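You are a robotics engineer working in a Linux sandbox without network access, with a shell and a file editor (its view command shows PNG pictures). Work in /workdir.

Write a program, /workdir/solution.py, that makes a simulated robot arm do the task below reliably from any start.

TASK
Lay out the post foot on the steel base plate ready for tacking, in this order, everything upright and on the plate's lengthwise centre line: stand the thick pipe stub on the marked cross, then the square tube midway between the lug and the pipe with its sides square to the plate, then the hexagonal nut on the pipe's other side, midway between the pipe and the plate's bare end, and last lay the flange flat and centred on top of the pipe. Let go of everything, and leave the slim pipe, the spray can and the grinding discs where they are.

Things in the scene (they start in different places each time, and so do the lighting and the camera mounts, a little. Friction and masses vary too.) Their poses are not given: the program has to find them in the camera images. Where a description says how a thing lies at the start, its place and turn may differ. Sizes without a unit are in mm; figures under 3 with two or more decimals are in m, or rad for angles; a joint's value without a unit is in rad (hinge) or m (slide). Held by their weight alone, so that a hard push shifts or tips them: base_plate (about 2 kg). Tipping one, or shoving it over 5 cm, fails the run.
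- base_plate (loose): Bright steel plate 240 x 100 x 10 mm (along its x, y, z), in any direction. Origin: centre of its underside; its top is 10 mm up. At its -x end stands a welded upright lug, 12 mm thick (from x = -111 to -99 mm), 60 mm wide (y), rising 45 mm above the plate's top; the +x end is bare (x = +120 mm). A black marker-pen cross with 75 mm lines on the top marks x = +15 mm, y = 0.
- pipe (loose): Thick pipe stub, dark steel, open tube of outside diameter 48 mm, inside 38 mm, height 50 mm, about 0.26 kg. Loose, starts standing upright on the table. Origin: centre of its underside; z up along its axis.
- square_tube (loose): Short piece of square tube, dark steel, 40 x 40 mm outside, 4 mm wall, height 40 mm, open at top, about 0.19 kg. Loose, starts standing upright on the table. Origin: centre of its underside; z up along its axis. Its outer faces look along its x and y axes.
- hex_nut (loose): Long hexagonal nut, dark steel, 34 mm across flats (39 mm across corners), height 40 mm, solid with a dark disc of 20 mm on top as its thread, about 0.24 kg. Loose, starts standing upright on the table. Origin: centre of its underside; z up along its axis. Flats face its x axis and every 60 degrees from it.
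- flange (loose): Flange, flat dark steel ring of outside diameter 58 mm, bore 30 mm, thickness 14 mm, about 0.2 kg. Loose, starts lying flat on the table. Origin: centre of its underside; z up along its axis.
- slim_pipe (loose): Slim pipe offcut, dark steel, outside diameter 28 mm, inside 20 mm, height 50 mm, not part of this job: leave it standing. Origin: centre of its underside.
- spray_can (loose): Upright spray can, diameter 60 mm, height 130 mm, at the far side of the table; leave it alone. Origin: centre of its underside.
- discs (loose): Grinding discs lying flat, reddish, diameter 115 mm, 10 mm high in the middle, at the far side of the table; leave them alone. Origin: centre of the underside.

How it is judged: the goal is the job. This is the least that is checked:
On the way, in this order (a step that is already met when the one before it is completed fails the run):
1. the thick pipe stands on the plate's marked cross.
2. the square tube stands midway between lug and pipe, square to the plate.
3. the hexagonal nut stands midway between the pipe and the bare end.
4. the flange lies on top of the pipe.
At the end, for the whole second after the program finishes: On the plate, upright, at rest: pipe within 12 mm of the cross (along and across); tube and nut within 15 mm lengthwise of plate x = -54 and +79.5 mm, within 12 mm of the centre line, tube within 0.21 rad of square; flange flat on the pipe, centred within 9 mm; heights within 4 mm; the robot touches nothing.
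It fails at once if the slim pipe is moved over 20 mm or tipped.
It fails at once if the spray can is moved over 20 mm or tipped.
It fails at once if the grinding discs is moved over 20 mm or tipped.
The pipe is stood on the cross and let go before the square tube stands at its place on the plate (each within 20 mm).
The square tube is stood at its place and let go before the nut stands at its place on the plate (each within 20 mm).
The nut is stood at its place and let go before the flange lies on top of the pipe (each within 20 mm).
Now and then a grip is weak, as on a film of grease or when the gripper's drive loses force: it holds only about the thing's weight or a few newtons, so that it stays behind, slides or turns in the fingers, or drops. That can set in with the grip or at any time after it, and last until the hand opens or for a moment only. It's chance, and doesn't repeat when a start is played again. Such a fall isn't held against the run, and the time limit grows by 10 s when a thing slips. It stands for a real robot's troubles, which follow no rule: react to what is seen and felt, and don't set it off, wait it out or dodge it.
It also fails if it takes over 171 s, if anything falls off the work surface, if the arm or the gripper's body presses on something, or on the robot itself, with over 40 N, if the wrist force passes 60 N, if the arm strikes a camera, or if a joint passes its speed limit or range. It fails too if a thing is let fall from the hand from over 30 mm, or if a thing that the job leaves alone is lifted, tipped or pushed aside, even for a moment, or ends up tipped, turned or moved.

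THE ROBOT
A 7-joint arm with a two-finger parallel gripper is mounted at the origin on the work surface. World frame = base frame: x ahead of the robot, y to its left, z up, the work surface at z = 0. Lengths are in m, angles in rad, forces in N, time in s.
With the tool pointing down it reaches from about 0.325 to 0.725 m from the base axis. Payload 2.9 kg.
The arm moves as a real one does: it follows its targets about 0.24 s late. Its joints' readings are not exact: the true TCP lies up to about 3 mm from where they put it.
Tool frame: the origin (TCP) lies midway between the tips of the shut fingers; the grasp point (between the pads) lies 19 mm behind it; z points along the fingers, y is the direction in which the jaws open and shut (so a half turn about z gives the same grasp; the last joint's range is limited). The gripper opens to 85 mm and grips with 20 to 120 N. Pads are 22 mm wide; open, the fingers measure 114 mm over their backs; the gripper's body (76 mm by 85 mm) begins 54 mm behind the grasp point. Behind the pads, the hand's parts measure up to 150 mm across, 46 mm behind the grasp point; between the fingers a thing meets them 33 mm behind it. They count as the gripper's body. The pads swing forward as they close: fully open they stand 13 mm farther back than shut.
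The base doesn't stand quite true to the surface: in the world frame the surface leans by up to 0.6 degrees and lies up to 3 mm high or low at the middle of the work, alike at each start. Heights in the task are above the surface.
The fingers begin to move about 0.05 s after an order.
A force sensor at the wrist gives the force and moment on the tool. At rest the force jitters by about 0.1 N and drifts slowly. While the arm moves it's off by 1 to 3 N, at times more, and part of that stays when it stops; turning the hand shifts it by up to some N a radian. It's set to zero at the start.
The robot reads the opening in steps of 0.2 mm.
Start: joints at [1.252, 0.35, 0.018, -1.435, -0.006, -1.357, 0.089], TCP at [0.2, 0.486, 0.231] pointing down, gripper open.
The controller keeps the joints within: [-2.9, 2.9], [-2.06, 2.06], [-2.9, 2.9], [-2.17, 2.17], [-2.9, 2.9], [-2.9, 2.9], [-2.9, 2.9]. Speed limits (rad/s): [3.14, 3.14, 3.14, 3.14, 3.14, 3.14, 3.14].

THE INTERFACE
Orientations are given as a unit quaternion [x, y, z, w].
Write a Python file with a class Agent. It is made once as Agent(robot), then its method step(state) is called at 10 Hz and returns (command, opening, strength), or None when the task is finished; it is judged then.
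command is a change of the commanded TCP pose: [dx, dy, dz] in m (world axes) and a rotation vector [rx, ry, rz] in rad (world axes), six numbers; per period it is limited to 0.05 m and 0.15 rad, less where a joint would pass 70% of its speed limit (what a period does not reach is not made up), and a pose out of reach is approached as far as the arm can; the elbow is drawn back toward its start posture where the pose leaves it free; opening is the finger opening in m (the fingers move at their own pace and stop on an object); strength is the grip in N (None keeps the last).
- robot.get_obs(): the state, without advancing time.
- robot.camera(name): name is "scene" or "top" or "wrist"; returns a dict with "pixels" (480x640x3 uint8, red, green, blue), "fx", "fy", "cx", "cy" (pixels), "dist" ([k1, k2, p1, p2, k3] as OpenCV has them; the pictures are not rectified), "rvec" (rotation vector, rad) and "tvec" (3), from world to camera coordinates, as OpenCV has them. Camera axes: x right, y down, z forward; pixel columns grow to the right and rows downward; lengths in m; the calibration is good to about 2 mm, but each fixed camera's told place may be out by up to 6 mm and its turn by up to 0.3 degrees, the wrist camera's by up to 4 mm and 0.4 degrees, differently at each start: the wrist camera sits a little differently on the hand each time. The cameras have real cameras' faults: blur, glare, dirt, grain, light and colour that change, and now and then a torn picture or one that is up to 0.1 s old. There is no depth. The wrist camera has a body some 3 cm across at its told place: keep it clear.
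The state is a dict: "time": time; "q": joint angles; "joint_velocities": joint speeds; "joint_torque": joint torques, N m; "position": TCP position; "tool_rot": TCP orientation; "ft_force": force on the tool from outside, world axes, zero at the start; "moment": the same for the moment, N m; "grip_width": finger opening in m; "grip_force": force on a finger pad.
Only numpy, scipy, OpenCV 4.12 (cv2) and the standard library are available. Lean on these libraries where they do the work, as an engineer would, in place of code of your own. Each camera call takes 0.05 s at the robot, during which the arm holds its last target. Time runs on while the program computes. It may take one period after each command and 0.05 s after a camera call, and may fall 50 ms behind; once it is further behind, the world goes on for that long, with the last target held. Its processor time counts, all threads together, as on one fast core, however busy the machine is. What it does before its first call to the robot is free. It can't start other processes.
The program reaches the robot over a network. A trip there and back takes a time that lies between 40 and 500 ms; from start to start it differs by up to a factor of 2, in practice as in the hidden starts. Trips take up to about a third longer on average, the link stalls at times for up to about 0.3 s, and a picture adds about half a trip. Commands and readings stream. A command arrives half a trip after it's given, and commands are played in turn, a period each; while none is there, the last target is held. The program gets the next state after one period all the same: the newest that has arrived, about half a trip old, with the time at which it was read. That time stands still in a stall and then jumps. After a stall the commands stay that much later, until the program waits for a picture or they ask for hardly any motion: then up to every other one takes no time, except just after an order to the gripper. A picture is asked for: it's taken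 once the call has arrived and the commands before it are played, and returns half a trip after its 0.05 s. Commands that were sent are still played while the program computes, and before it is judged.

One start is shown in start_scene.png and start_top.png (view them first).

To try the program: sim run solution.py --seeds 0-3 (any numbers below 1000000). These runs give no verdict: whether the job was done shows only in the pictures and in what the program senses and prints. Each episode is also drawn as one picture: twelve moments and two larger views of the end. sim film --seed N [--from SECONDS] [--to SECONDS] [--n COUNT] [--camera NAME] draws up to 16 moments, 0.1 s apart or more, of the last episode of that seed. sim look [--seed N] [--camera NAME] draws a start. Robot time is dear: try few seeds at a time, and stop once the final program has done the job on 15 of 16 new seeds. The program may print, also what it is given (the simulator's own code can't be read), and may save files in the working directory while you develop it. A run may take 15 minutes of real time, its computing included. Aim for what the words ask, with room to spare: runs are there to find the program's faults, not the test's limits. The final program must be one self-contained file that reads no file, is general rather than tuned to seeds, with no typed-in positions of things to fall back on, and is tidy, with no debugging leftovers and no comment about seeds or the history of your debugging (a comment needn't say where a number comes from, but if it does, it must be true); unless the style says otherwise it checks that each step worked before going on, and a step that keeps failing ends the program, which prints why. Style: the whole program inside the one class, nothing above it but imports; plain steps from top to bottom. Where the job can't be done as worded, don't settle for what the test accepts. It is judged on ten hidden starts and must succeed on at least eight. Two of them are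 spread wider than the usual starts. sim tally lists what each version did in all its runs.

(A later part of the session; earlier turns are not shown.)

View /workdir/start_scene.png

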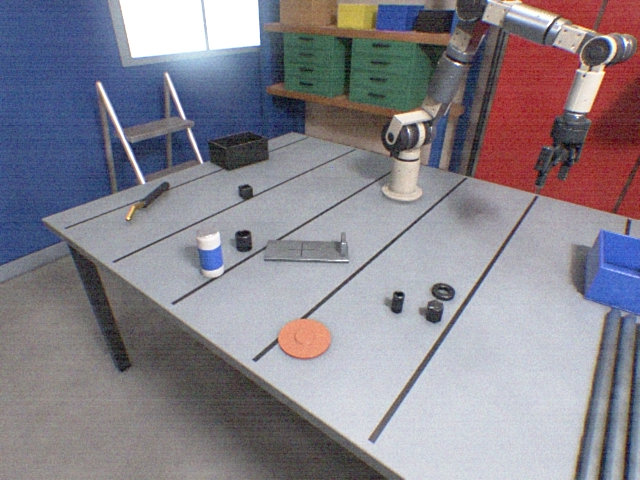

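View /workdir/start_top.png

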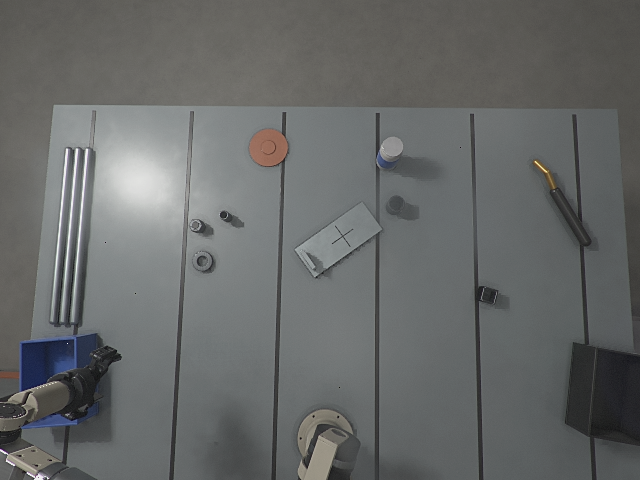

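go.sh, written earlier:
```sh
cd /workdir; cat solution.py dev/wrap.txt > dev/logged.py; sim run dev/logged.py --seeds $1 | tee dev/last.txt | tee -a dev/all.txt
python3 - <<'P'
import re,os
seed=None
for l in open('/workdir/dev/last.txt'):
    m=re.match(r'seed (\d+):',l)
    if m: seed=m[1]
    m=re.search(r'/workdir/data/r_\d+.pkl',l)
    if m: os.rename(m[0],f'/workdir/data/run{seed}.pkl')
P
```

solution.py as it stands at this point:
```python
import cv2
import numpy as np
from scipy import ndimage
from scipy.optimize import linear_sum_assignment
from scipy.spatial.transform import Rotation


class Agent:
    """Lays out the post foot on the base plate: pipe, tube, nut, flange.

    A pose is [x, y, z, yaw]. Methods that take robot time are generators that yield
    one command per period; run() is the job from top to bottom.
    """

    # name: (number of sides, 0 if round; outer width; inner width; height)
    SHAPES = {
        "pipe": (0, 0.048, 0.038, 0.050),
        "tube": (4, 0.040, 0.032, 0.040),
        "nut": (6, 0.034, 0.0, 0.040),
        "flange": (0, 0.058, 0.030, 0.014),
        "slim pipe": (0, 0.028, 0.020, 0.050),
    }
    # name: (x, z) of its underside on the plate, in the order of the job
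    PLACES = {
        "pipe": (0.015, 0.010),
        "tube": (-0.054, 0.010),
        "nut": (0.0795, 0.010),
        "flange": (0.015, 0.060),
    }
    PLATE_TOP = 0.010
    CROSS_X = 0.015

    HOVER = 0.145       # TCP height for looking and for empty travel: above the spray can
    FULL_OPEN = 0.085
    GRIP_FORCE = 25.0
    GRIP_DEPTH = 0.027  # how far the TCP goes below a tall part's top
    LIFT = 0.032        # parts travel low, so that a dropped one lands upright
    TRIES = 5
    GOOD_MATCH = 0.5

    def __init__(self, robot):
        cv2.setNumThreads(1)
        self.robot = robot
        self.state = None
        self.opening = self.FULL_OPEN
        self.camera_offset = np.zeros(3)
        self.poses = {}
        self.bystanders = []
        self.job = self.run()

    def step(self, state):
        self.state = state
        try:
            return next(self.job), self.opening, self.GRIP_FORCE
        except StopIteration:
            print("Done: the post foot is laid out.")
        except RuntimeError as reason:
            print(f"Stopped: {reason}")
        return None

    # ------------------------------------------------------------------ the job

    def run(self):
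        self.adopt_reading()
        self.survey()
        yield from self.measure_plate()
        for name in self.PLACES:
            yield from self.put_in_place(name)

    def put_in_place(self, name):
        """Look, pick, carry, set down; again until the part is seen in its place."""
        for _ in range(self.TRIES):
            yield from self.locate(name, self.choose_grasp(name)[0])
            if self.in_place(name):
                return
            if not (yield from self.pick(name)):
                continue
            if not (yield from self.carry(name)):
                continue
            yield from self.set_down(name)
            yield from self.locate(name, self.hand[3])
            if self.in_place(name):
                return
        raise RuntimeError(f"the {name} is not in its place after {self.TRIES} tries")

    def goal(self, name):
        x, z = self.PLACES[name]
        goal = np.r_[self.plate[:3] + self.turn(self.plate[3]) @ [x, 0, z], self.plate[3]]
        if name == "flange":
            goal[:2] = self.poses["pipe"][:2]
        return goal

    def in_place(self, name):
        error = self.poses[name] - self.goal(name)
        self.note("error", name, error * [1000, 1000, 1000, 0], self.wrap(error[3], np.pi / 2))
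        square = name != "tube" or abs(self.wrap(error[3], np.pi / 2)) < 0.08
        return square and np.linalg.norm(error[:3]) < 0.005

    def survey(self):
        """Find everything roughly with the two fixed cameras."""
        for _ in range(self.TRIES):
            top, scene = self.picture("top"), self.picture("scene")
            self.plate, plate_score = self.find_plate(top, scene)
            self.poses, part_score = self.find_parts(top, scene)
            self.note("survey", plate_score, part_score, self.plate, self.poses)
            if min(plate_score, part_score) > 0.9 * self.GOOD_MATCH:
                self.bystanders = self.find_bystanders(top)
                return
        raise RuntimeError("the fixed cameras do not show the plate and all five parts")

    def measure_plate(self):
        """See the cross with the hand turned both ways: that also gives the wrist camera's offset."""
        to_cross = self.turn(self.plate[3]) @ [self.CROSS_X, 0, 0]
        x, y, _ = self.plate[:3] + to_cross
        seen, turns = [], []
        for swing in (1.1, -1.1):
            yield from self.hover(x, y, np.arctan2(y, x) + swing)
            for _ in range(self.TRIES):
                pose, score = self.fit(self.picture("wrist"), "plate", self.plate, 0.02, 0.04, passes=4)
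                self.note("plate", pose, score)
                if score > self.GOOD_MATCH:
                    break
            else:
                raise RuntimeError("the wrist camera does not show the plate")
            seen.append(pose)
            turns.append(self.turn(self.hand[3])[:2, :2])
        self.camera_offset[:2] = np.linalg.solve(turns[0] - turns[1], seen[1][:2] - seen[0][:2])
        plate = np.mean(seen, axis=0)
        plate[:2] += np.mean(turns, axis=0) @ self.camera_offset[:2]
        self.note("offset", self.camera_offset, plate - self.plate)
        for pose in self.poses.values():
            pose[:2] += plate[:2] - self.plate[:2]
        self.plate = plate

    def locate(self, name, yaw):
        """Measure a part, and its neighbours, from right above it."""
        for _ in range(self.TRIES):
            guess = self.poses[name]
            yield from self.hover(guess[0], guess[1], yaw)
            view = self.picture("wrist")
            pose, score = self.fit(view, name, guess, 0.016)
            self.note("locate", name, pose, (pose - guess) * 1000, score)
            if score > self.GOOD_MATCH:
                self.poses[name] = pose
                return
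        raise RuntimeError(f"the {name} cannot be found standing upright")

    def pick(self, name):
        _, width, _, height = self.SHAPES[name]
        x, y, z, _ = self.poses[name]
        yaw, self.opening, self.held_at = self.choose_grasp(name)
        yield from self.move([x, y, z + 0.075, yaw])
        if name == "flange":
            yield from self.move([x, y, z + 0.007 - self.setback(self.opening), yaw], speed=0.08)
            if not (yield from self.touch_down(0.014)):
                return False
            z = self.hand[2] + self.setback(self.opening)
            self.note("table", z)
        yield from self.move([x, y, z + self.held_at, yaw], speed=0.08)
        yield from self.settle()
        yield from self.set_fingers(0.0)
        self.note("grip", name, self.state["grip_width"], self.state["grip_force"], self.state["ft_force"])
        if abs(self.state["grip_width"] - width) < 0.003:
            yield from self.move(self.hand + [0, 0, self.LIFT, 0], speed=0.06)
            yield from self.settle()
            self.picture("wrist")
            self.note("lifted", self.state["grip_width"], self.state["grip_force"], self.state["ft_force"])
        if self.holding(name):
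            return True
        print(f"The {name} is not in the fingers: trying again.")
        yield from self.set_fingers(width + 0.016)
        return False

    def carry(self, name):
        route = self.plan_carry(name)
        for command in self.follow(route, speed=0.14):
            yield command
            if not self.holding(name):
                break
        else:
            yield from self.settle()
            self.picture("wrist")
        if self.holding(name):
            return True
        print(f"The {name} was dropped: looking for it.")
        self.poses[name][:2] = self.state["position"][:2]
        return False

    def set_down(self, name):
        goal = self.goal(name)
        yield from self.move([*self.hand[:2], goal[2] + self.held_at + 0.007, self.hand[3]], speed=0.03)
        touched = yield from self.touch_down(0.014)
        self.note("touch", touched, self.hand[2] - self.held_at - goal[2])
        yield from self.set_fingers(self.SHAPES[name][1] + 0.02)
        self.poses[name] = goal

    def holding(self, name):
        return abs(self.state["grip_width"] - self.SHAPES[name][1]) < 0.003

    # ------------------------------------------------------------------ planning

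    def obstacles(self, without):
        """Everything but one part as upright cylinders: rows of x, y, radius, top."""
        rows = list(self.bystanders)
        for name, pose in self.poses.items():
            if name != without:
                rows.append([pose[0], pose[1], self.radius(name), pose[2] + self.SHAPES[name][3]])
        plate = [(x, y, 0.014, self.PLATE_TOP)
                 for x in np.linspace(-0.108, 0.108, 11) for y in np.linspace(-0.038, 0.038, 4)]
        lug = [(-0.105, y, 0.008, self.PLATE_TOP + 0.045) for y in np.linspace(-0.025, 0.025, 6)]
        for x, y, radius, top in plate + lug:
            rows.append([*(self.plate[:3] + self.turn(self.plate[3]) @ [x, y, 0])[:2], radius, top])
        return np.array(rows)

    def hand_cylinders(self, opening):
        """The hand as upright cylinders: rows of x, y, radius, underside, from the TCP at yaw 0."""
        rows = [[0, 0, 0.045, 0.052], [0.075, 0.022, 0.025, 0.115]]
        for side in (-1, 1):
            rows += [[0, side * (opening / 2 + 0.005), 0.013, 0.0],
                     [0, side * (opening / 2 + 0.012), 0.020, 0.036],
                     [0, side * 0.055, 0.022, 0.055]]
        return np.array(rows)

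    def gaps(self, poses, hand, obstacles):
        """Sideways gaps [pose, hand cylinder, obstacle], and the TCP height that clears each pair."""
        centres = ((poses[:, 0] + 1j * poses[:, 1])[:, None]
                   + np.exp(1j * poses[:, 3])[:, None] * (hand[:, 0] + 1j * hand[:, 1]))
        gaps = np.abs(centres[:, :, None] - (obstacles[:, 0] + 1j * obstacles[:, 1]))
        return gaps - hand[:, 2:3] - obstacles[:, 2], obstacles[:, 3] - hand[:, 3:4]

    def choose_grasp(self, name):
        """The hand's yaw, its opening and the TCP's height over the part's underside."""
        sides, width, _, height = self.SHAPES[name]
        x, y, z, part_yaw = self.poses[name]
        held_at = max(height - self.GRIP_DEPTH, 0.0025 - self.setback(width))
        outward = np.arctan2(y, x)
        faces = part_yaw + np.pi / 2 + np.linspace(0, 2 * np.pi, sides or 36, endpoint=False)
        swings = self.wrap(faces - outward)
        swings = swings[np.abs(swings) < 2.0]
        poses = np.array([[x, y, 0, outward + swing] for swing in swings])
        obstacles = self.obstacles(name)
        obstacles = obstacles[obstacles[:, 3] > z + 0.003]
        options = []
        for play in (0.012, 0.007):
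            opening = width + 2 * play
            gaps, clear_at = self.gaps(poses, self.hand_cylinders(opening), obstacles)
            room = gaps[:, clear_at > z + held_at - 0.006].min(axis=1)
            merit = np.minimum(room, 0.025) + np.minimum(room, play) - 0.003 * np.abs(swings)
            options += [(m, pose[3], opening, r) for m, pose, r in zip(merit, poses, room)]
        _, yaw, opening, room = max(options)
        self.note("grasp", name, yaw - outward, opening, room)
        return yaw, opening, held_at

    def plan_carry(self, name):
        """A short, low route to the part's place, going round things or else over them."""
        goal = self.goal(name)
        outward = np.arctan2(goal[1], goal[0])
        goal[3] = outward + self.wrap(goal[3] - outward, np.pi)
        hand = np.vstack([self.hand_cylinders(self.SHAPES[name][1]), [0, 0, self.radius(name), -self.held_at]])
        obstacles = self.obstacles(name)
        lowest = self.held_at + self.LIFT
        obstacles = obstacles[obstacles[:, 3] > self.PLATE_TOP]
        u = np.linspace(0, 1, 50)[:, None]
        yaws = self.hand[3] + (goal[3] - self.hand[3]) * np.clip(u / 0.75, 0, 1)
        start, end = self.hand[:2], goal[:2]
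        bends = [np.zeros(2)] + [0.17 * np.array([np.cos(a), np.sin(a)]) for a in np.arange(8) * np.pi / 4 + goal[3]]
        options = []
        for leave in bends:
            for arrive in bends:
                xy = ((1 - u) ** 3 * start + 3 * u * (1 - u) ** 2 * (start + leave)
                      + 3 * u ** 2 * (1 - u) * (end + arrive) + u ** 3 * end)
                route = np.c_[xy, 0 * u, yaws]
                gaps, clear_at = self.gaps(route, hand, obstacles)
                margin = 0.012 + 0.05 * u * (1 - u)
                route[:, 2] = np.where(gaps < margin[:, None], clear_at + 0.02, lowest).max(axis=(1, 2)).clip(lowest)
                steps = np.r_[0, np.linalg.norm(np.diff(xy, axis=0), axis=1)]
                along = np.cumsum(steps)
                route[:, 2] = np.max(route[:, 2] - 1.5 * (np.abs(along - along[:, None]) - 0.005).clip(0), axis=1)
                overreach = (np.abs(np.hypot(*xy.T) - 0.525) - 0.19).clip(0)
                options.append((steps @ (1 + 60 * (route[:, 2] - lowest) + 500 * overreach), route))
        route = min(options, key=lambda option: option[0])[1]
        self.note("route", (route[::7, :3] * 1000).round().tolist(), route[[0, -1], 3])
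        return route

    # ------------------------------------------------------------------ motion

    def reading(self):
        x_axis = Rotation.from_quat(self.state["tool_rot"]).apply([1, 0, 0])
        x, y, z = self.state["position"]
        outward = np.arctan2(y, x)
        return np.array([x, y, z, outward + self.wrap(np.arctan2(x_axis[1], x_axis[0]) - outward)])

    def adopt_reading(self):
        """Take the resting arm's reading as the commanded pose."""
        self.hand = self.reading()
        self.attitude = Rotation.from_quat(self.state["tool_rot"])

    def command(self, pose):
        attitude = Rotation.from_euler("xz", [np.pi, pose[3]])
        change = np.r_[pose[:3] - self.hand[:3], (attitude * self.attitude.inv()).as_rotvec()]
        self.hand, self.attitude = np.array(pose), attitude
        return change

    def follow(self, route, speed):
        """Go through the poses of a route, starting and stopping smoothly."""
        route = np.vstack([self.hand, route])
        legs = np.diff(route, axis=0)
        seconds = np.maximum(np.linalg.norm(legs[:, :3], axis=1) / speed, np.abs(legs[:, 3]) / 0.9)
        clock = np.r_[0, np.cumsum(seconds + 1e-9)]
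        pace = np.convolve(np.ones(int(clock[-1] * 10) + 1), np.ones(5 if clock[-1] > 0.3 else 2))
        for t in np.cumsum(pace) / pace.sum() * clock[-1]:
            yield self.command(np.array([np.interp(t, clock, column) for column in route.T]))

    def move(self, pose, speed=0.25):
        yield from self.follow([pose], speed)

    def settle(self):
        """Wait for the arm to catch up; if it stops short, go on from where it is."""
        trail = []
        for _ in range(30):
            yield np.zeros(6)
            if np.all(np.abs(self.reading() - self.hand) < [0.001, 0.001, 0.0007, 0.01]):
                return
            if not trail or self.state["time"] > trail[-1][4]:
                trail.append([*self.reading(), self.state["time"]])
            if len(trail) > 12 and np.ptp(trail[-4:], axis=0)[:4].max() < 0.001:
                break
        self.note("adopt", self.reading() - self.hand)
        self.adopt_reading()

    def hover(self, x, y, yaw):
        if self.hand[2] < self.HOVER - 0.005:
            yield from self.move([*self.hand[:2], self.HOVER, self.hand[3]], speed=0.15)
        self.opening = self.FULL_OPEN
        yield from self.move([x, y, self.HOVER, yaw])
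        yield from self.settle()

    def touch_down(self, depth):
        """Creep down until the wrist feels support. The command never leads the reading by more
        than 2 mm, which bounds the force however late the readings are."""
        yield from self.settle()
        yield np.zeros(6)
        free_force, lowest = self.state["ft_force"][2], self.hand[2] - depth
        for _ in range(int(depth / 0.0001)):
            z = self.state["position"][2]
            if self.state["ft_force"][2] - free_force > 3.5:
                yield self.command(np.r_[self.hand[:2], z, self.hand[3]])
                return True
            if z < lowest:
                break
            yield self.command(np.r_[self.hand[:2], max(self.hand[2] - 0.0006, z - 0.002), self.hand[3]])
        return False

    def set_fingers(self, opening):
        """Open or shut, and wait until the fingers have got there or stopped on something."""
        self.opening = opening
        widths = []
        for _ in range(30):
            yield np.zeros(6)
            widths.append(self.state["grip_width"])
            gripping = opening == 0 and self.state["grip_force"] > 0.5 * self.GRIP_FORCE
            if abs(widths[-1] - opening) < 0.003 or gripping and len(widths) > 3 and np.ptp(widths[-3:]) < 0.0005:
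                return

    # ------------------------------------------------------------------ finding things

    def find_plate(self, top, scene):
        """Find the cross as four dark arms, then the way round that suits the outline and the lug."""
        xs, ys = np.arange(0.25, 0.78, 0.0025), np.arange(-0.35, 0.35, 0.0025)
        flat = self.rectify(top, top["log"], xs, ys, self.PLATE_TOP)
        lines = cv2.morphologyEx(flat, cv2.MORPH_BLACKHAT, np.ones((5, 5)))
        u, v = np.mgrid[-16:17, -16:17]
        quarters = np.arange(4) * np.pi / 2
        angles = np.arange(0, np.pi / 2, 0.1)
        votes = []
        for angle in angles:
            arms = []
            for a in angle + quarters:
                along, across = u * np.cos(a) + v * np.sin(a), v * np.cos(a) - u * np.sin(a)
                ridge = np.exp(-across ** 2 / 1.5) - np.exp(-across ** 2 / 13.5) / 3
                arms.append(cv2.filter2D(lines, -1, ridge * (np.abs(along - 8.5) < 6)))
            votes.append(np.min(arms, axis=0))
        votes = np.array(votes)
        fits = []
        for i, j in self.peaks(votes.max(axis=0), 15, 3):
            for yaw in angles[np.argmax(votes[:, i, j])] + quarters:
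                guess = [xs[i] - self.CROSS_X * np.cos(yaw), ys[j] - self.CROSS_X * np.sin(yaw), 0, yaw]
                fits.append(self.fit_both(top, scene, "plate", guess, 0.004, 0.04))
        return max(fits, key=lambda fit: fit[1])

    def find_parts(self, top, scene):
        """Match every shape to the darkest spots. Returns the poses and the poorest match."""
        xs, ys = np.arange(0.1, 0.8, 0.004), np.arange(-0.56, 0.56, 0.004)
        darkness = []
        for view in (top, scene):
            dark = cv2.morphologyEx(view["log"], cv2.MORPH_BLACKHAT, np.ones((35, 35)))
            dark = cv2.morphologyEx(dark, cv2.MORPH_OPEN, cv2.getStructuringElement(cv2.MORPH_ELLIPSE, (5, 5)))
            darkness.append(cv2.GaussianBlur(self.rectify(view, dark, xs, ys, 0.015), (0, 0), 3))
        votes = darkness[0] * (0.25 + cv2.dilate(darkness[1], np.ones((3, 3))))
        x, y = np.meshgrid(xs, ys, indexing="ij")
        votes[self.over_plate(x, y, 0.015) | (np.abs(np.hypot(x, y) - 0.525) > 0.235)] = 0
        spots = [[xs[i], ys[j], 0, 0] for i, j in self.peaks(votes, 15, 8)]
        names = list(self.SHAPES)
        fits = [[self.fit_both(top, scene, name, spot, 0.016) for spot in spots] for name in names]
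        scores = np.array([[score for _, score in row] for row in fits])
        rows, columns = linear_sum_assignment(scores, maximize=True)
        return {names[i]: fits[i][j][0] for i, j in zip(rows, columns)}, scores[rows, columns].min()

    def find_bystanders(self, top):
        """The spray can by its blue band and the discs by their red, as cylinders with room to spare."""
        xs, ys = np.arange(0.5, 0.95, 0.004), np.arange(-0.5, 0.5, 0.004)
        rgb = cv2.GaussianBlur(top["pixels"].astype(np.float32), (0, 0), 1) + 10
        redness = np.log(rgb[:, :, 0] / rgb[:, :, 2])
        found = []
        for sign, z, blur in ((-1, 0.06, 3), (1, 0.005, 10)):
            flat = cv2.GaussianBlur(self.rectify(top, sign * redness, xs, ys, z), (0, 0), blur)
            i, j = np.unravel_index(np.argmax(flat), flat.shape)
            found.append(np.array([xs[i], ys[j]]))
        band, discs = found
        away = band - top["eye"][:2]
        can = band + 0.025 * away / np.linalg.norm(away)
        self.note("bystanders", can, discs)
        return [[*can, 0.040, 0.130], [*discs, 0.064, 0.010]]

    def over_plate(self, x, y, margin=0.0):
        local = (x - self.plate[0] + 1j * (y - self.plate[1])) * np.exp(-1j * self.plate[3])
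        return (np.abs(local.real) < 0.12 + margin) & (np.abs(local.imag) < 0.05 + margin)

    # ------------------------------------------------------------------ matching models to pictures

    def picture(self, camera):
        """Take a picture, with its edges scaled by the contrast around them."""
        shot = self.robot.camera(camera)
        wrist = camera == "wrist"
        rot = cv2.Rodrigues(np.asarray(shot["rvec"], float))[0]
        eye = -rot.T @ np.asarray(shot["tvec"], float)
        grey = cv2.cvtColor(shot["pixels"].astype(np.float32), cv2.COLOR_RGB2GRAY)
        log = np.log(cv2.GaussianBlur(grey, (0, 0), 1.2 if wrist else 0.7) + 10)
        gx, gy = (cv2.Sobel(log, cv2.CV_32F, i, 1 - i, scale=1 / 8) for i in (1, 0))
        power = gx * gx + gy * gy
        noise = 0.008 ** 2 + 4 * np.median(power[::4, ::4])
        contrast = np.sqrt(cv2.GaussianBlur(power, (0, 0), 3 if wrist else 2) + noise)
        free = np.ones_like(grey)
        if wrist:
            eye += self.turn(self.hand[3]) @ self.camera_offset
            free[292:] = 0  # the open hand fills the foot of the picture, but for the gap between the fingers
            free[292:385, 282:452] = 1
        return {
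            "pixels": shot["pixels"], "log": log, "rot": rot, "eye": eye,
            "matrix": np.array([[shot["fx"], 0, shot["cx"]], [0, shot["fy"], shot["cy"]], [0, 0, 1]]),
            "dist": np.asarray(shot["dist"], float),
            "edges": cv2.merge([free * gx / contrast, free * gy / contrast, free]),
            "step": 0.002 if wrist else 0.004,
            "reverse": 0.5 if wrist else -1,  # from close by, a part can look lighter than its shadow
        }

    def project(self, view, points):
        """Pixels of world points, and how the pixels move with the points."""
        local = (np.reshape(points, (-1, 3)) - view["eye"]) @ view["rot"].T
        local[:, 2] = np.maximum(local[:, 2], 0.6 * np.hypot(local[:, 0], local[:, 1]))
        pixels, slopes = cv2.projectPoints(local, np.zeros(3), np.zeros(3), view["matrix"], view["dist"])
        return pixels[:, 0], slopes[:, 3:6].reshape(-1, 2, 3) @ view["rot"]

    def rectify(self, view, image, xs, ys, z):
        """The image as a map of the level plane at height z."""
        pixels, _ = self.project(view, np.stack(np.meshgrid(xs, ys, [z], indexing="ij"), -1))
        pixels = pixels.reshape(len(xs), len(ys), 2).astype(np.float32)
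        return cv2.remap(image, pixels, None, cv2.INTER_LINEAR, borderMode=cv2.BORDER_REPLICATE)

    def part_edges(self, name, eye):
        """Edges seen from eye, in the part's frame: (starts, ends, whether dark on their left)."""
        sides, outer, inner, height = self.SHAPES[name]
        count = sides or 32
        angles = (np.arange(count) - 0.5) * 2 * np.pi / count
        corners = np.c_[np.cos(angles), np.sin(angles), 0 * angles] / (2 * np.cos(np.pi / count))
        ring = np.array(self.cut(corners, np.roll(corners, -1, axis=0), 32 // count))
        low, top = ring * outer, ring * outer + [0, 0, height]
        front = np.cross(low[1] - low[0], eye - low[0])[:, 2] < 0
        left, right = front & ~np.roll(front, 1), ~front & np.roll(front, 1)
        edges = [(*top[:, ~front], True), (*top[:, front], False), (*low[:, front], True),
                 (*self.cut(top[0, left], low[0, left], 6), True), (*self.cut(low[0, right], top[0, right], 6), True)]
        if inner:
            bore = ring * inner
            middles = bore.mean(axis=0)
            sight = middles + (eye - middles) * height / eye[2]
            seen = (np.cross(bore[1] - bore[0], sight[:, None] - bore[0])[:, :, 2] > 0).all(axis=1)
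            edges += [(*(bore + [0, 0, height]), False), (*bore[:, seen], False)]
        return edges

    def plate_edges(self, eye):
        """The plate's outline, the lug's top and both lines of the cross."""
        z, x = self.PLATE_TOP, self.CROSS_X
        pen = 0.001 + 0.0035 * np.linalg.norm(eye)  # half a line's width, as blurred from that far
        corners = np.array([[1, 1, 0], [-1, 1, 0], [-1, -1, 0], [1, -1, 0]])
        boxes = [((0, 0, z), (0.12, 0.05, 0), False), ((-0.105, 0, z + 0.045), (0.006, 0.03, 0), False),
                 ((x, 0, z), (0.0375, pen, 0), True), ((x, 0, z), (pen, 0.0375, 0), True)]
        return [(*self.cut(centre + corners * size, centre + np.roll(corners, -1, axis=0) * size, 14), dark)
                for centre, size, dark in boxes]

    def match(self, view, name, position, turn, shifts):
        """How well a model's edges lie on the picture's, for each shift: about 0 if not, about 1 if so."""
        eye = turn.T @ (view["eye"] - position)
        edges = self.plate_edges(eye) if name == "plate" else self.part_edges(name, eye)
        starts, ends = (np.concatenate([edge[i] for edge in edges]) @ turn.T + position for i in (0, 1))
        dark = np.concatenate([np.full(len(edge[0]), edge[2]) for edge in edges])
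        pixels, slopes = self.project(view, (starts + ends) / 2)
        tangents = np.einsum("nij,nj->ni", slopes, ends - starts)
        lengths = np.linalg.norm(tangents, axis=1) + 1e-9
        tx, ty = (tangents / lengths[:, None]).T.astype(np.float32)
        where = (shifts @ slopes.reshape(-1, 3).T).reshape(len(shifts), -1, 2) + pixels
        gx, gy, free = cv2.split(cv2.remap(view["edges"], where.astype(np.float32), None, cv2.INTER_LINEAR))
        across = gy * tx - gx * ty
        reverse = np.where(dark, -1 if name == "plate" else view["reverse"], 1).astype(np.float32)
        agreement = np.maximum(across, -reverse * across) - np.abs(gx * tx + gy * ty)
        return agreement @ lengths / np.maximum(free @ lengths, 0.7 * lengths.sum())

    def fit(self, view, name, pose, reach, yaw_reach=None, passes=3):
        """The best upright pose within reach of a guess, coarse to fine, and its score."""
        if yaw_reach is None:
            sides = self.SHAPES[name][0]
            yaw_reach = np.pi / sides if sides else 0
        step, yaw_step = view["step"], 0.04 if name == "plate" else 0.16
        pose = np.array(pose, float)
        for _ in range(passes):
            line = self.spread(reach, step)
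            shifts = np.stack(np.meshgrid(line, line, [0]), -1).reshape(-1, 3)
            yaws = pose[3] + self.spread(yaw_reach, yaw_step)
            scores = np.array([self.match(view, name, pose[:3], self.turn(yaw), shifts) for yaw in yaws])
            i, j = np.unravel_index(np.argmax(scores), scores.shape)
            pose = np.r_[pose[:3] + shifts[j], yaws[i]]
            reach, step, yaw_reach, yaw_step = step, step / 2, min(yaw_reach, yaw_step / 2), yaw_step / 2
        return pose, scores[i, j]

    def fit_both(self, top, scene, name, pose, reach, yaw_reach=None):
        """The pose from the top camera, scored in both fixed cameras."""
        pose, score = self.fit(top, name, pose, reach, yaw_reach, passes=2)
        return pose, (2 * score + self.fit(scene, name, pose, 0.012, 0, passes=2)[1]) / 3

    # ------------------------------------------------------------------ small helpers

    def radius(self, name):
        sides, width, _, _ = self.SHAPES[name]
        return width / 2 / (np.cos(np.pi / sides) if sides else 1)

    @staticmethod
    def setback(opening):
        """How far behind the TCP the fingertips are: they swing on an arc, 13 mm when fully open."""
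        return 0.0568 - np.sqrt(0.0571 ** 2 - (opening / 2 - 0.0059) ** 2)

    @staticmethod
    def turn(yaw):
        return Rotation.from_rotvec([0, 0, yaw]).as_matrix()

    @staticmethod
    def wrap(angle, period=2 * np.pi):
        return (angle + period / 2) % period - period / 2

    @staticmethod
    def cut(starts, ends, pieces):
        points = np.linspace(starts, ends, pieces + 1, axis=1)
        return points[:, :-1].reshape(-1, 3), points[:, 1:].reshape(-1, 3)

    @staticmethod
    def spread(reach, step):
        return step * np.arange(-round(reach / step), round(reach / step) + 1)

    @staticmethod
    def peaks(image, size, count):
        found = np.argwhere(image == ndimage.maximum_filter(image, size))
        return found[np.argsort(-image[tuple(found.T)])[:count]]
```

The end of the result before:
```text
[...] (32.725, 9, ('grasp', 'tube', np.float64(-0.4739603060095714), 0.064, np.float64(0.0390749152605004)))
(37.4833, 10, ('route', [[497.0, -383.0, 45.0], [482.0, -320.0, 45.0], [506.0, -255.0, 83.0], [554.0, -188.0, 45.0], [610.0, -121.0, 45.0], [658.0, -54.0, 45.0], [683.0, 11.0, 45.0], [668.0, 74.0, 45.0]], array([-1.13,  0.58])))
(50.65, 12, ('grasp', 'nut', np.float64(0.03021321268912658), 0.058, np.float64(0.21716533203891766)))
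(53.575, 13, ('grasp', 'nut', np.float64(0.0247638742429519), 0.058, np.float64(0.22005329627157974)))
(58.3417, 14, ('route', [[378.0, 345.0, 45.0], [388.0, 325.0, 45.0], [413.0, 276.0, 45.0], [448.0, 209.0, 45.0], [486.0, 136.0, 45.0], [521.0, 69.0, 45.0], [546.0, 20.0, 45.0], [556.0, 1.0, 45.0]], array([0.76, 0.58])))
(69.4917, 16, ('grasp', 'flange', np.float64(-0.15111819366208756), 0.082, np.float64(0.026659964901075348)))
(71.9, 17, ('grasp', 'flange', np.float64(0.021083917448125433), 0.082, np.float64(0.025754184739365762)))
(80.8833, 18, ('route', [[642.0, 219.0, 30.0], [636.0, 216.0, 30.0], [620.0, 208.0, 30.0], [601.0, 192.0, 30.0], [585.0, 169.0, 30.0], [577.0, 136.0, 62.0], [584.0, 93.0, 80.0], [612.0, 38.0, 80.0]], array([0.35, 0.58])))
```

```bash
cd /workdir; python3 - <<'E'
s=open('solution.py').read()
a=s.index('    def run(self)'); b=s.index('    def measure_plate')
s=s[:a]+'''    def run(self):
        self.adopt_reading()
        self.survey()
        yield from self.measure_plate()
        tries = dict.fromkeys(self.PLACES, 0)
        while to_do := [name for name in self.PLACES if not self.in_place(name)]:
            name = to_do[0]
            if tries[name] == self.TRIES:
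                raise RuntimeError(f"the {name} is not in its place after {self.TRIES} tries")
            tries[name] += 1
            yield from self.locate(name, self.choose_grasp(name)[0])
            if self.in_place(name):
                continue
            if (yield from self.pick(name, wary=tries[name] > 1)):
                yield from self.carry(name)
            yield from self.let_go(name)
            yield from self.locate(name, self.hand[3])

    def goal(self, name):
        x, z = self.PLACES[name]
        goal = np.r_[self.plate[:3] + self.turn(self.plate[3]) @ [x, 0, z], self.plate[3]]
        if name == "flange":
            goal[:2] = self.poses["pipe"][:2]
        return goal

    def in_place(self, name):
        error = self.poses[name] - self.goal(name)
        square = name != "tube" or abs(self.wrap(error[3], np.pi / 2)) < 0.1
        return square and np.linalg.norm(error[:3]) < (0.0045 if name == "flange" else 0.006)

    def survey(self):
        """Find everything roughly with the two fixed cameras."""
        for attempt in range(self.TRIES):
            top, scene = self.picture("top"), self.picture("scene")
            self.bystanders = self.find_bystanders(top)
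            self.plate, plate_score = self.find_plate(top, scene)
            self.poses, part_score = self.find_parts(top, scene)
            self.note("survey", plate_score, part_score, self.plate, self.poses)
            if min(plate_score, part_score) > self.GOOD_MATCH - 0.04 * attempt:
                return
        raise RuntimeError("the fixed cameras do not show the plate and all five parts")

'''+s[b:]
a=s.index('    def locate(self'); b=s.index('    # ------------------------------------------------------------------ planning')
s=s[:a]+'''    def locate(self, name, yaw):
        """Measure a part from right above it, and see whether its neighbours are where they were."""
        for attempt in range(self.TRIES):
            guess = self.poses[name]
            yield from self.hover(guess[0], guess[1], yaw)
            view = self.picture("wrist")
            pose, score = self.search(view, name)
            self.note("locate", name, pose, (pose - guess)[:3] * 1000, score, (pose - self.goal(name))[:3] * 1000, self.wrap(pose[3] - self.plate[3], np.pi / 2))
            if score < self.GOOD_MATCH - 0.02 * attempt:
                yaw += 0.7 if yaw < np.arctan2(guess[1], guess[0]) else -0.8  # out of the glare
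                continue
            self.poses[name] = pose
            if np.linalg.norm(pose[:2] - guess[:2]) < 0.025:
                break
        else:
            raise RuntimeError(f"the {name} cannot be found standing upright")
        for other, known in self.poses.items():
            if other != name and 0.04 < np.linalg.norm(known[:2] - pose[:2]) < 0.14:
                seen, score = self.fit(view, other, known, 0.014)
                self.note("  neighbour", other, (seen - known)[:3] * 1000, score)
                covered = other == "pipe" and self.poses["flange"][2] > self.PLATE_TOP
                if score > self.GOOD_MATCH + 0.1 and np.linalg.norm(seen[:2] - known[:2]) > 0.004 and not covered:
                    self.poses[other] = seen

    def pick(self, name, wary):
        """Grip the part and lift it. A wary hand, or one short of room, feels its way down."""
        _, width, _, height = self.SHAPES[name]
        x, y, z, _ = self.poses[name]
        yaw, self.opening, self.held_at, room = self.choose_grasp(name)
        tips = self.setback(self.opening)
        yield from self.move([x, y, self.HOVER, yaw])
        yield from self.move([x, y, z + height + 0.008 - tips, yaw], speed=0.14)
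        if name == "flange" and z <= self.PLATE_TOP:
            # It is thin: feel for the surface it lies on with the fingertips.
            touched = yield from self.creep_down(z - tips, 0.008)
            self.note("table", self.hand[2] + tips)
            if not touched or self.hand[2] + tips > z + 0.007:
                print("The fingers did not find the surface beside the flange.")
                return False
            z = self.hand[2] + tips
        elif (wary or room < 0.003) and (yield from self.creep_down(z + self.held_at, 0)):
            print(f"The fingers met something on their way down to the {name}.")
            return False
        yield from self.move([x, y, z + self.held_at, yaw], speed=0.07)
        yield from self.settle()
        yield from self.set_fingers(0.0)
        self.note("grip", name, self.state["grip_width"], self.state["grip_force"], self.state["ft_force"], room)
        if not self.holding(name) or self.state["grip_force"] < self.GRIP_FORCE / 2:
            print(f"The grip on the {name} is poor.")
            yield from self.set_fingers(width + 0.014)
            return False
        yield from self.move(self.hand + [0, 0, self.LIFT, 0], speed=0.06)
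        yield from self.settle()
        self.picture("wrist")
        self.note("lifted", self.state["grip_width"], self.state["grip_force"], self.state["ft_force"])
        if not self.holding(name):
            print(f"The {name} stayed behind.")
        return self.holding(name)

    def carry(self, name):
        """Take the part to above its place; stop at once if it leaves the fingers."""
        for command in self.follow(self.plan_carry(name), speed=0.14):
            self.poses[name][:2] = self.state["position"][:2]
            if not self.holding(name):
                print(f"The {name} slipped out on the way.")
                return
            yield command
        self.poses[name][:2] = self.hand[:2]
        yield from self.settle()
        self.picture("wrist")

    def let_go(self, name):
        """Lower whatever is between the shut fingers until it is felt to stand, and open them."""
        if self.opening > 0:
            return
        yield from self.settle()
        if self.state["grip_width"] > 0.01:
            rest = self.support(name, *self.hand[:2]) + self.held_at
            touched = yield from self.creep_down(rest, 0.008)
            self.note("touch", touched, self.hand[2] - rest, self.state["grip_width"])
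        if self.state["grip_width"] > 0.01:
            yield from self.set_fingers(self.SHAPES[name][1] + 0.018)

    def holding(self, name):
        return abs(self.state["grip_width"] - self.SHAPES[name][1]) < 0.003

'''+s[b:]
s=s.replace("return yaw, opening, held_at","return yaw, opening, held_at, room")
a=s.index('    def touch_down'); b=s.index('    # ------------------------------------------------------------------ finding things')
s=s[:a]+'''    def creep_down(self, expected, beyond):
        """Go down until the wrist feels support, at most a little beyond the expected height.
        The command leads the reading by a few mm only, which bounds the force however late that is."""
        yield from self.settle()
        forces = []
        for _ in range(3):
            yield np.zeros(6)
            forces.append(self.state["ft_force"][2])
        lowest, shut_on = expected - beyond, self.state["grip_width"]
        for _ in range(250):
            z = self.state["position"][2]
            touched = self.state["ft_force"][2] - np.median(forces) > 3.0
            if touched or z < lowest + 0.001 or self.state["grip_width"] < shut_on - 0.01:
                yield self.command(np.r_[self.hand[:2], z, self.hand[3]])
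                return touched
            lead = 0.0035 if z > expected + 0.005 else 0.0022
            yield self.command(np.r_[self.hand[:2], max(self.hand[2] - 0.001, z - lead, lowest - 0.001), self.hand[3]])
        raise RuntimeError("the arm does not follow on its way down")

    def set_fingers(self, opening):
        """Open or shut, and wait until the fingers have got there or stopped on something."""
        self.opening = opening
        start, widths = self.state["grip_width"], {}
        for _ in range(25):
            yield np.zeros(6)
            width = widths[self.state["time"]] = self.state["grip_width"]
            stopped = len(widths) > 2 and np.ptp(list(widths.values())[-3:]) < 0.0005
            if abs(width - opening) < 0.002 or stopped and abs(width - start) > 0.003:
                return

'''+s[b:]
s=s.replace('''    def over_plate(self''','''    def search(self, view, name):
        """The part's best pose in a wrist picture: near its last, and resting on what is there."""
        guess = self.poses[name]
        line = self.spread(0.06, 0.005)
        levels = np.unique(self.support(name, *np.meshgrid(guess[0] + line, guess[1] + line)))
        if name != "flange":
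            levels = levels[levels <= self.PLATE_TOP]

        def doubt(points):
            x, y, z = points.T
            return np.hypot(x - guess[0], y - guess[1]) + (np.abs(self.support(name, x, y) - z) > 0.001)

        fits = [self.fit(view, name, [guess[0], guess[1], z, guess[3]], 0.06, doubt=doubt) for z in levels]
        return max(fits, key=lambda fit: fit[1])

    def support(self, name, x, y):
        """The height of what a part centred at x, y would come to rest on."""
        height = self.PLATE_TOP * self.over_plate(x, y)
        for other, pose in self.poses.items():
            if other != name:
                above = np.hypot(x - pose[0], y - pose[1]) < self.radius(other)
                height = np.maximum(height, above * (pose[2] + self.SHAPES[other][3]))
        return height

    def over_plate(self''')
s=s.replace("def fit(self, view, name, pose, reach, yaw_reach=None, passes=3):","def fit(self, view, name, pose, reach, yaw_reach=None, passes=3, doubt=lambda points: 0):")
s=s.replace('''for yaw in yaws])
''','''for yaw in yaws])
            scores -= doubt(pose[:3] + shifts)
''')
s=s.replace('"reverse": 0.5','"reverse": 0.7')
s=s.replace('''        spots = [[''','''        can_x, can_y, can_radius, _ = self.bystanders[0]
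        votes[np.hypot(x - can_x, y - can_y) < can_radius + 0.005] = 0
        spots = [[''')
s=s.replace('''                options.append((steps @ (1 + 60 * (route[:, 2] - lowest) + 500 * overreach), route))''','''                climb = route[:, 2] - lowest
                options.append((steps @ (1 + 40 * climb + 500 * overreach) + 4 * climb.max(), route))''')
open('solution.py','w').write(s)
E
sed -i "s/not in ('route','grasp','bystanders')/not in ('route','grasp','bystanders','  neighbour','plate')/" dev/wrap.txt
time bash dev/go.sh 3-8
```

```text
seed 3: ran (123.0 s, 0.47 s of it while the program computed)
  peaks (forces smoothed over 0.04 s; joint_speed as a share of its limit): {'wrist_N': 18.17, 'joint_speed': 0.28}
  printed:
    0.0 survey 0.8573 0.7277 [ 0.4518 -0.0122  0.      0.52  ] 
    5.5 adopt [ 0.0056 -0.0027  0.0032 -0.0054]
    9.9 offset [-0.001   0.0001  0.    ] [ 0.0002  0.0054  0.     -0.005 ]
    13.2 locate pipe [0.4587 0.2024 0.     0.    ] [-1.5 -1.   0. ] 0.8472 [ -6.3907 201.8034 -10.    ] -0.515
    17.5 grip pipe 0.0478 26.665 [-0.1977 -0.0919  2.9027] 0.075
    19.4 lifted 0.0478 26.2636 [ 0.1118 -0.4395 -2.449 ]
    28.6 touch True -0.001 0.0478
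    31.1 locate pipe [0.4666 0.0011 0.01   0.    ] [ 1.5  0.5 10. ] 0.8095 [1.5 0.5 0. ] -0.515
    34.0 locate tube [ 0.6447  0.2354  0.     -0.84  ] [-1.5  0.   0. ] 0.7625 [239.6595 268.7883 -10.    ] 0.2158
    38.2 grip tube 0.0398 10.1419 [ 0.578  -0.4901  0.1038] 0.0382
    The grip on the tube is poor.
    40.9 locate tube [ 0.6442  0.2354  0.     -0.84  ] [-0.5  0.   0. ] 0.7591 [239.1595 268.7883 -10.    ] 0.2158
    41.7 locate tube [ 0.6442  0.2354  0.     -0.84  ] [0. 0. 0.] 0.7544 [239.1595 268.7883 -10.    ] 0.2158
    51.5 grip tube 0.0396 26.6683 [ 0.5322 -0.1309  2.5686] 0.0387
    53.2 lifted 0.0396 26.1024 [ 0.124  -0.107  -2.0373]
    63.3 touch True 0.0011 0.0396
    65.9 locate tube [ 0.4055 -0.0333  0.01   -1.08  ] [ 0.5  0.  10. ] 0.8773 [0.5 0.  0. ] -0.0242
    69.8 locate nut [ 0.3697 -0.2936  0.     -0.4   ] [1.5 1.  0. ] 0.8133 [-151.5245 -325.9651  -10.    ] 0.6558
    74.4 grip nut 0.0337 26.4748 [ 0.2874 -0.2551  7.3303] 0.1542
    76.2 lifted 0.0337 25.4058 [ 0.2211 -0.456  -1.9633]
    87.6 touch True -0.001 0.0337
    90.3 locate nut [ 0.5227  0.0329  0.01   -0.    ] [ 1.5  0.5 10. ] 1.0153 [1.5 0.5 0. ] -0.515
    93.5 locate flange [ 0.6157 -0.3206  0.      0.    ] [ 1.5 -2.   0. ] 0.8201 [ 149.1093 -321.6966  -60.    ] -0.515
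    103.0 table -0.0037
    105.3 grip flange 0.0564 27.7579 [ 0.4466 -0.1207 -0.4923] 0.087
    107.0 lifted 0.0564 27.5927 [ 0.3502 -0.1591 -1.8726]
    118.6 touch True -0.0014 0.0564
    121.1 locate flange [0.4656 0.0006 0.06   0.    ] [-1.  -0.5 60. ] 0.7463 [-1.  -0.5  0. ] -0.515
    Done: the post foot is laid out.
    /workdir/data/r_7566730540.pkl
seed 4: ran (126.24 s, 0.48 s of it while the program computed)
  peaks (forces smoothed over 0.04 s; joint_speed as a share of its limit): {'wrist_N': 14.48, 'joint_speed': 0.34}
  printed:
    0.0 survey 0.7776 0.635 [0.5457 0.0017 0.     3.6416] 
    5.2 adopt [ 0.0059 -0.0011  0.0026 -0.0024]
    9.9 adopt [-0.0005 -0.0016  0.0005 -0.0034]
    9.9 offset [-0.0025  0.0002  0.    ] [0.0031 0.0014 0.     0.015 ]
    13.6 locate pipe [0.4931 0.3864 0.     0.    ] [-2.  1.  0.] 0.7433 [-42.6093 390.6966 -10.    ] -0.515
    17.5 grip pipe 0.0463 27.1161 [0.0133 0.283  1.3182] 0.0521
    19.1 lifted 0.0463 26.6607 [ 0.1099  0.1906 -2.2801]
    31.0 touch True -0.002 0.0463
    33.5 locate pipe [ 0.5382 -0.0033  0.01    0.    ] [ 2.5  1.  10. ] 0.6433 [2.5 1.  0. ] -0.515
    36.1 locate tube [0.4806 0.2674 0.     0.52  ] [-0.5 -2.5  0. ] 0.7341 [-115.1595  237.7117  -10.    ] 0.005
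    40.6 grip tube 0.0396 25.7596 [0.1185 0.5915 2.3975] 0.146
    42.2 lifted 0.0396 25.3203 [-0.0897  0.2995 -1.9389]
    52.5 touch True -0.0016 0.0396
    55.1 locate tube [0.5978 0.0307 0.01   0.52  ] [ 2.  1. 10.] 0.7356 [2. 1. 0.] 0.005
    58.5 locate nut [0.6746 0.2089 0.     0.    ] [-0.5  3.5  0. ] 0.648 [195.0245 244.9651 -10.    ] -0.515
    64.1 grip nut 0.0335 27.0293 [0.2909 0.3866 1.6348] 0.0234
    65.7 lifted 0.0 0.0 [-0.0667  0.3681 -0.3554]
    The nut stayed behind.
    68.1 locate nut [ 0.6796  0.2059  0.     -0.04  ] [ 5. -3.  0.] 0.946 [200.0245 241.9651 -10.    ] -0.555
    72.1 locate nut [0.6781 0.2044 0.     0.04  ] [-1.5 -1.5  0. ] 0.6261 [198.5245 240.4651 -10.    ] -0.475
    82.3 grip nut 0.0337 26.9792 [0.3092 1.3536 1.7644] 0.0352
    83.9 lifted 0.0337 26.4496 [ 0.4314  0.9499 -2.8675]
    93.6 touch True 0.0005 0.0337
    96.3 locate nut [ 0.4811 -0.0351  0.01    0.    ] [ 1.5  1.  10. ] 0.9998 [1.5 1.  0. ] -0.515
    98.9 locate flange [ 0.4251 -0.1961  0.      0.    ] [ 6.  -1.5  0. ] 0.92 [-113.1093 -192.8034  -60.    ] -0.515
    108.1 table -0.002
    110.1 grip flange 0.0565 27.7231 [0.3013 0.8078 0.2972] 0.05
    111.7 lifted 0.0565 27.5092 [ 0.2393  0.886  -2.611 ]
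    122.0 touch True -0.0019 0.0565
    124.3 locate flange [ 0.5372 -0.0018  0.06    0.    ] [-1.   1.5 60. ] 0.5497 [-1.   1.5  0. ] -0.515
    Done: the post foot is laid out.
    /workdir/data/r_7582292756.pkl
seed 5: ran (113.77 s, 0.47 s of it while the program computed)
  peaks (forces smoothed over 0.04 s; joint_speed as a share of its limit): {'wrist_N': 10.72, 'joint_speed': 0.41}
  printed:
    0.0 survey 0.7255 0.6456 [ 0.555  -0.0333  0.      4.9324] 
    5.5 adopt [ 0.0063 -0.0026  0.0021 -0.0048]
    9.8 offset [-0.0038  0.0016  0.    ] [ 0.0038  0.0004  0.     -0.0025]
    14.1 adopt [-0.0009 -0.0002  0.001  -0.0002]
    14.1 locate pipe [0.4418 0.4049 0.     0.    ] [-6.   2.5  0. ] 0.6374 [-120.2568  452.4456  -10.    ] -0.2175
    18.2 grip pipe 0.0469 27.1332 [ 0.8561 -0.5865  1.773 ] 0.1002
    19.9 lifted 0.0469 26.7941 [ 0.6228 -0.1724 -2.2   ]
    33.0 touch True -0.0023 0.0469
    35.7 locate pipe [ 0.5636 -0.0485  0.01    0.    ] [ 1.5 -1.  10. ] 0.5973 [ 1.5 -1.   0. ] -0.2175
    38.8 locate tube [ 0.6093  0.2644  0.     -0.2   ] [-4.5  4.   0. ] 0.7688 [ 62.1327 244.5712 -10.    ] -0.4175
    43.2 grip tube 0.0396 25.8818 [ 0.4594 -0.5187  1.15  ] 0.0812
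    44.9 lifted 0.0396 25.5515 [ 0.6907 -0.4154 -1.7995]
    57.1 touch True -0.0008 0.0396
    59.8 locate tube [0.5482 0.0188 0.01   0.24  ] [ 1. -1. 10.] 0.7186 [ 1. -1.  0.] 0.0225
    62.9 locate nut [ 0.4903 -0.2661  0.      0.16  ] [ 0.5 -0.5  0. ] 0.9677 [ -85.6752 -155.574   -10.    ] -0.0575
    67.2 grip nut 0.0335 25.9102 [ 0.7915 -0.9195  1.5686] 0.0585
    68.9 lifted 0.0335 25.4894 [ 0.7364 -0.6985 -1.7354]
    79.1 touch True -0.0002 0.0335
    81.7 locate nut [ 0.5775 -0.11    0.01    0.28  ] [ 1.5  0.5 10. ] 0.6984 [1.5 0.5 0. ] 0.0625
    84.7 locate flange [ 0.5033 -0.3951  0.      0.    ] [1.5 0.5 0. ] 0.6458 [ -60.2568 -346.5544  -60.    ] -0.2175
    94.0 table -0.0032
    96.2 grip flange 0.0573 27.5 [ 0.9094 -0.5507  0.4741] 0.1867
    97.8 lifted 0.0573 27.28 [ 0.5276 -0.608  -2.4542]
    109.5 touch True -0.0019 0.0573
    111.8 locate flange [ 0.5661 -0.0495  0.06    0.    ] [ 2.5 -1.  60. ] 0.5233 [ 2.5 -1.   0. ] -0.2175
    Done: the post foot is laid out.
    /workdir/data/r_7555191394.pkl
seed 6: ran (101.42 s, 0.72 s of it while the program computed)
  peaks (forces smoothed over 0.04 s; joint_speed as a share of its limit): {'wrist_N': 14.27, 'joint_speed': 0.66}
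  printed:
    0.0 survey 0.9166 0.5672 [ 0.5242 -0.035   0.      5.4924] 
    5.1 adopt [ 0.0064 -0.0025  0.0024 -0.0048]
    9.2 offset [-0.0006  0.0015  0.    ] [0.0022 0.0038 0.     0.0025]
    13.2 locate pipe [0.3307 0.3748 0.     0.    ] [ 0.5 -1.   0. ] 0.734 [-206.3155  416.6867  -10.    ] -0.7825
    17.0 adopt [-0.0021 -0.0016 -0.0002 -0.0007]
    17.8 grip pipe 0.0465 27.451 [ 0.5147 -0.2463  2.3913] 0.2466
    20.1 adopt [ 0.0011  0.0015  0.0011 -0.    ]
    20.1 lifted 0.0465 26.9521 [ 0.3505  0.0997 -2.1409]
    30.5 touch True -0.0015 0.0465
    33.0 locate pipe [ 0.5385 -0.0424  0.01    0.    ] [ 1.5 -0.5 10. ] 0.5858 [ 1.5 -0.5  0. ] -0.7825
    36.0 locate tube [ 0.5027 -0.3992  0.      0.24  ] [ 0.5 -1.   0. ] 0.651 [  14.3333 -406.2449  -10.    ] -0.5425
    40.0 grip tube 0.0396 27.347 [ 0.2001 -1.7192  3.5823] 0.0938
    41.7 lifted 0.0396 26.6982 [-0.1173 -1.5676 -1.7011]
    51.5 touch True 0.0008 0.0396
    54.0 locate tube [0.4888 0.0071 0.01   0.72  ] [ 0.5  0.  10. ] 0.5285 [0.5 0.  0. ] -0.0625
    57.2 locate nut [0.5877 0.1803 0.     0.08  ] [ 1.5 -1.5  0. ] 0.5457 [  5.2085 267.9271 -10.    ] -0.7025
    61.1 grip nut 0.0335 26.7248 [0.5139 0.5056 4.2774] 0.1002
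    62.6 lifted 0.0335 25.9155 [ 0.5422  0.0469 -2.3896]
    72.6 touch True -0.0013 0.0335
    75.2 locate nut [ 0.5845 -0.0881  0.01   -0.24  ] [ 2.  -0.5 10. ] 0.6788 [ 2.  -0.5  0. ] 0.5483
    77.5 locate flange [ 0.4682 -0.2757  0.      0.    ] [ 2.  -3.5  0. ] 0.6611 [ -70.3155 -233.3133  -60.    ] -0.7825
    84.6 table -0.0026
    86.7 grip flange 0.0558 29.9528 [ 0.4321 -0.8317  0.1795] 0.1048
    88.3 lifted 0.0558 28.3117 [ 0.4617 -0.8427 -2.6009]
    97.3 touch True -0.0023 0.0558
    99.6 locate flange [ 0.537  -0.0404  0.06    0.    ] [-1.5  2.  60. ] 0.6509 [-1.5  2.   0. ] -0.7825
    Done: the post foot is laid out.
    /workdir/data/r_7543818086.pkl
seed 7: ran (113.62 s, 0.62 s of it while the program computed)
  peaks (forces smoothed over 0.04 s; joint_speed as a share of its limit): {'wrist_N': 16.46, 'joint_speed': 0.34}
  printed:
    0.0 survey 0.7646 0.7809 [0.51   0.0573 0.     4.5616] 
    6.1 adopt [ 0.0054 -0.0028  0.0031 -0.0056]
    10.0 offset [-0.0003 -0.0005  0.    ] [0.0004 0.0045 0.     0.    ]
    13.1 locate pipe [ 0.6079 -0.26    0.      0.    ] [ 3.5 -0.5  0. ] 0.7973 [  99.7039 -306.952   -10.    ] 0.1508
    17.3 grip pipe 0.0476 26.8887 [-0.1414 -0.9347  4.6351] 0.0873
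    19.0 lifted 0.0465 26.9162 [-0.0935 -0.8595 -3.0978]
    28.9 touch True 0.0015 0.0465
    31.4 locate pipe [0.5087 0.0469 0.01   0.    ] [ 0.5  0.  10. ] 0.719 [0.5 0.  0. ] 0.1508
    34.3 locate tube [ 0.5299  0.3255  0.     -0.36  ] [1.5 1.  0. ] 0.8714 [ 11.3383 210.3311 -10.    ] -0.2092
    38.4 grip tube 0.0396 26.6118 [ 0.3457 -0.0387  1.7634] 0.0245
    40.1 lifted 0.0396 26.1778 [-0.0434 -0.2373 -2.0621]
    57.0 touch True -0.0003 0.0396
    59.8 locate tube [ 0.5195  0.1152  0.01   -0.16  ] [ 1.  0. 10.] 0.7274 [1. 0. 0.] -0.0092
    63.0 locate nut [0.6229 0.3015 0.     0.16  ] [2.5 1.  0. ] 1.011 [124.3934 318.3161 -10.    ] 0.3108
    67.3 grip nut 0.0335 26.3474 [-0.1599 -0.4294  3.1213] 0.0696
    69.0 lifted 0.0335 31.1306 [ 0.1115 -0.4727 -2.0751]
    80.5 touch True -0.0007 0.0335
    83.0 locate nut [ 0.5    -0.0178  0.01   -0.2   ] [ 1.5 -1.  10. ] 0.8437 [ 1.5 -1.   0. ] -0.0492
    86.1 locate flange [0.3454 0.282  0.     0.    ] [-1.   1.5  0. ] 0.8455 [-163.2961  235.048   -60.    ] 0.1508
    94.5 table 0.0002
    96.5 grip flange 0.0573 27.161 [ 0.1004 -0.362   1.7593] 0.1082
    98.2 lifted 0.0573 27.0436 [ 0.1175 -0.5977 -2.1349]
    109.3 touch True -0.0012 0.0573
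    111.7 locate flange [0.5092 0.0479 0.06   0.    ] [ 0.5  1.  60. ] 0.6254 [0.5 1.  0. ] 0.1508
    Done: the post foot is laid out.
    /workdir/data/r_7708035646.pkl
seed 8: ran (109.67 s, 0.62 s of it while the program computed)
  peaks (forces smoothed over 0.04 s; joint_speed as a share of its limit): {'wrist_N': 11.8, 'joint_speed': 0.38}
  printed:
    0.0 survey 0.9619 0.7191 [0.478  0.0298 0.     1.8108] 
    5.1 adopt [ 0.0062 -0.0025  0.003  -0.0051]
    9.2 offset [ 0.0004 -0.0002  0.    ] [-0.0004  0.0046  0.     -0.005 ]
    12.5 locate pipe [0.3606 0.2961 0.     0.    ] [-1.  -0.5  0. ] 0.8102 [-113.4874  247.1133  -10.    ] -0.235
    16.4 grip pipe 0.0476 27.0984 [-0.0804  0.228   4.9816] 0.1875
    17.9 lifted 0.0476 26.5229 [-0.465   0.7605 -2.6603]
    28.8 touch True -0.0014 0.0476
    31.2 locate pipe [0.4751 0.0479 0.01   0.    ] [ 1. -1. 10.] 0.6566 [ 1. -1.  0.] -0.235
    34.5 locate tube [ 0.5831 -0.3159  0.     -0.08  ] [ 3.5 -0.5  0. ] 0.6908 [  92.9464 -297.7832  -10.    ] -0.315
    38.5 grip tube 0.0396 26.3694 [-0.1926  1.0419  1.6937] 0.0746
    40.5 lifted 0.0396 25.9014 [-0.244  1.165 -2.222]
    56.0 touch True 0.0018 0.0396
    58.7 locate tube [ 0.4906 -0.0182  0.01    0.2   ] [ 0.5  0.  10. ] 0.6788 [0.5 0.  0. ] -0.035
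    62.1 locate nut [ 0.3061 -0.3529  0.      0.08  ] [ 0.5 -1.5  0. ] 0.7809 [-152.969  -464.6139  -10.    ] -0.155
    66.2 grip nut 0.0335 26.4148 [0.4335 1.3765 2.2736] 0.2558
    67.8 lifted 0.0335 25.7805 [ 0.1411  1.481  -2.9277]
    78.5 touch True 0.0005 0.0335
    81.0 locate nut [0.458  0.1132 0.01   0.24  ] [-1.   1.5 10. ] 0.8366 [-1.   1.5  0. ] 0.005
    84.3 locate flange [0.5376 0.2401 0.     0.    ] [0.  3.5 0. ] 0.7642 [ 62.5126 192.1133 -60.    ] -0.235
    92.5 table -0.0014
    94.8 grip flange 0.0573 27.2582 [-0.2775  0.6235  0.1841] 0.0354
    96.3 lifted 0.0573 27.1047 [-0.2773  0.3545 -2.1542]
    105.8 touch True -0.0006 0.0573
    107.9 locate flange [0.4756 0.0489 0.06   0.    ] [ 0.5  1.  60. ] 0.6243 [0.5 1.  0. ] -0.235
    Done: the post foot is laid out.
    /workdir/data/r_7717270833.pkl
seed 3 drawn, picture: /workdir/pics/film_19_3.png
seed 4 drawn, picture: /workdir/pics/film_19_4.png
seed 5 drawn, picture: /workdir/pics/film_19_5.png
seed 6 drawn, picture: /workdir/pics/film_19_6.png
seed 7 drawn, picture: /workdir/pics/film_19_7.png
seed 8 drawn, picture: /workdir/pics/film_19_8.png
6 run

real	4m59.917s
user	0m0.070s
sys	0m0.016s
```

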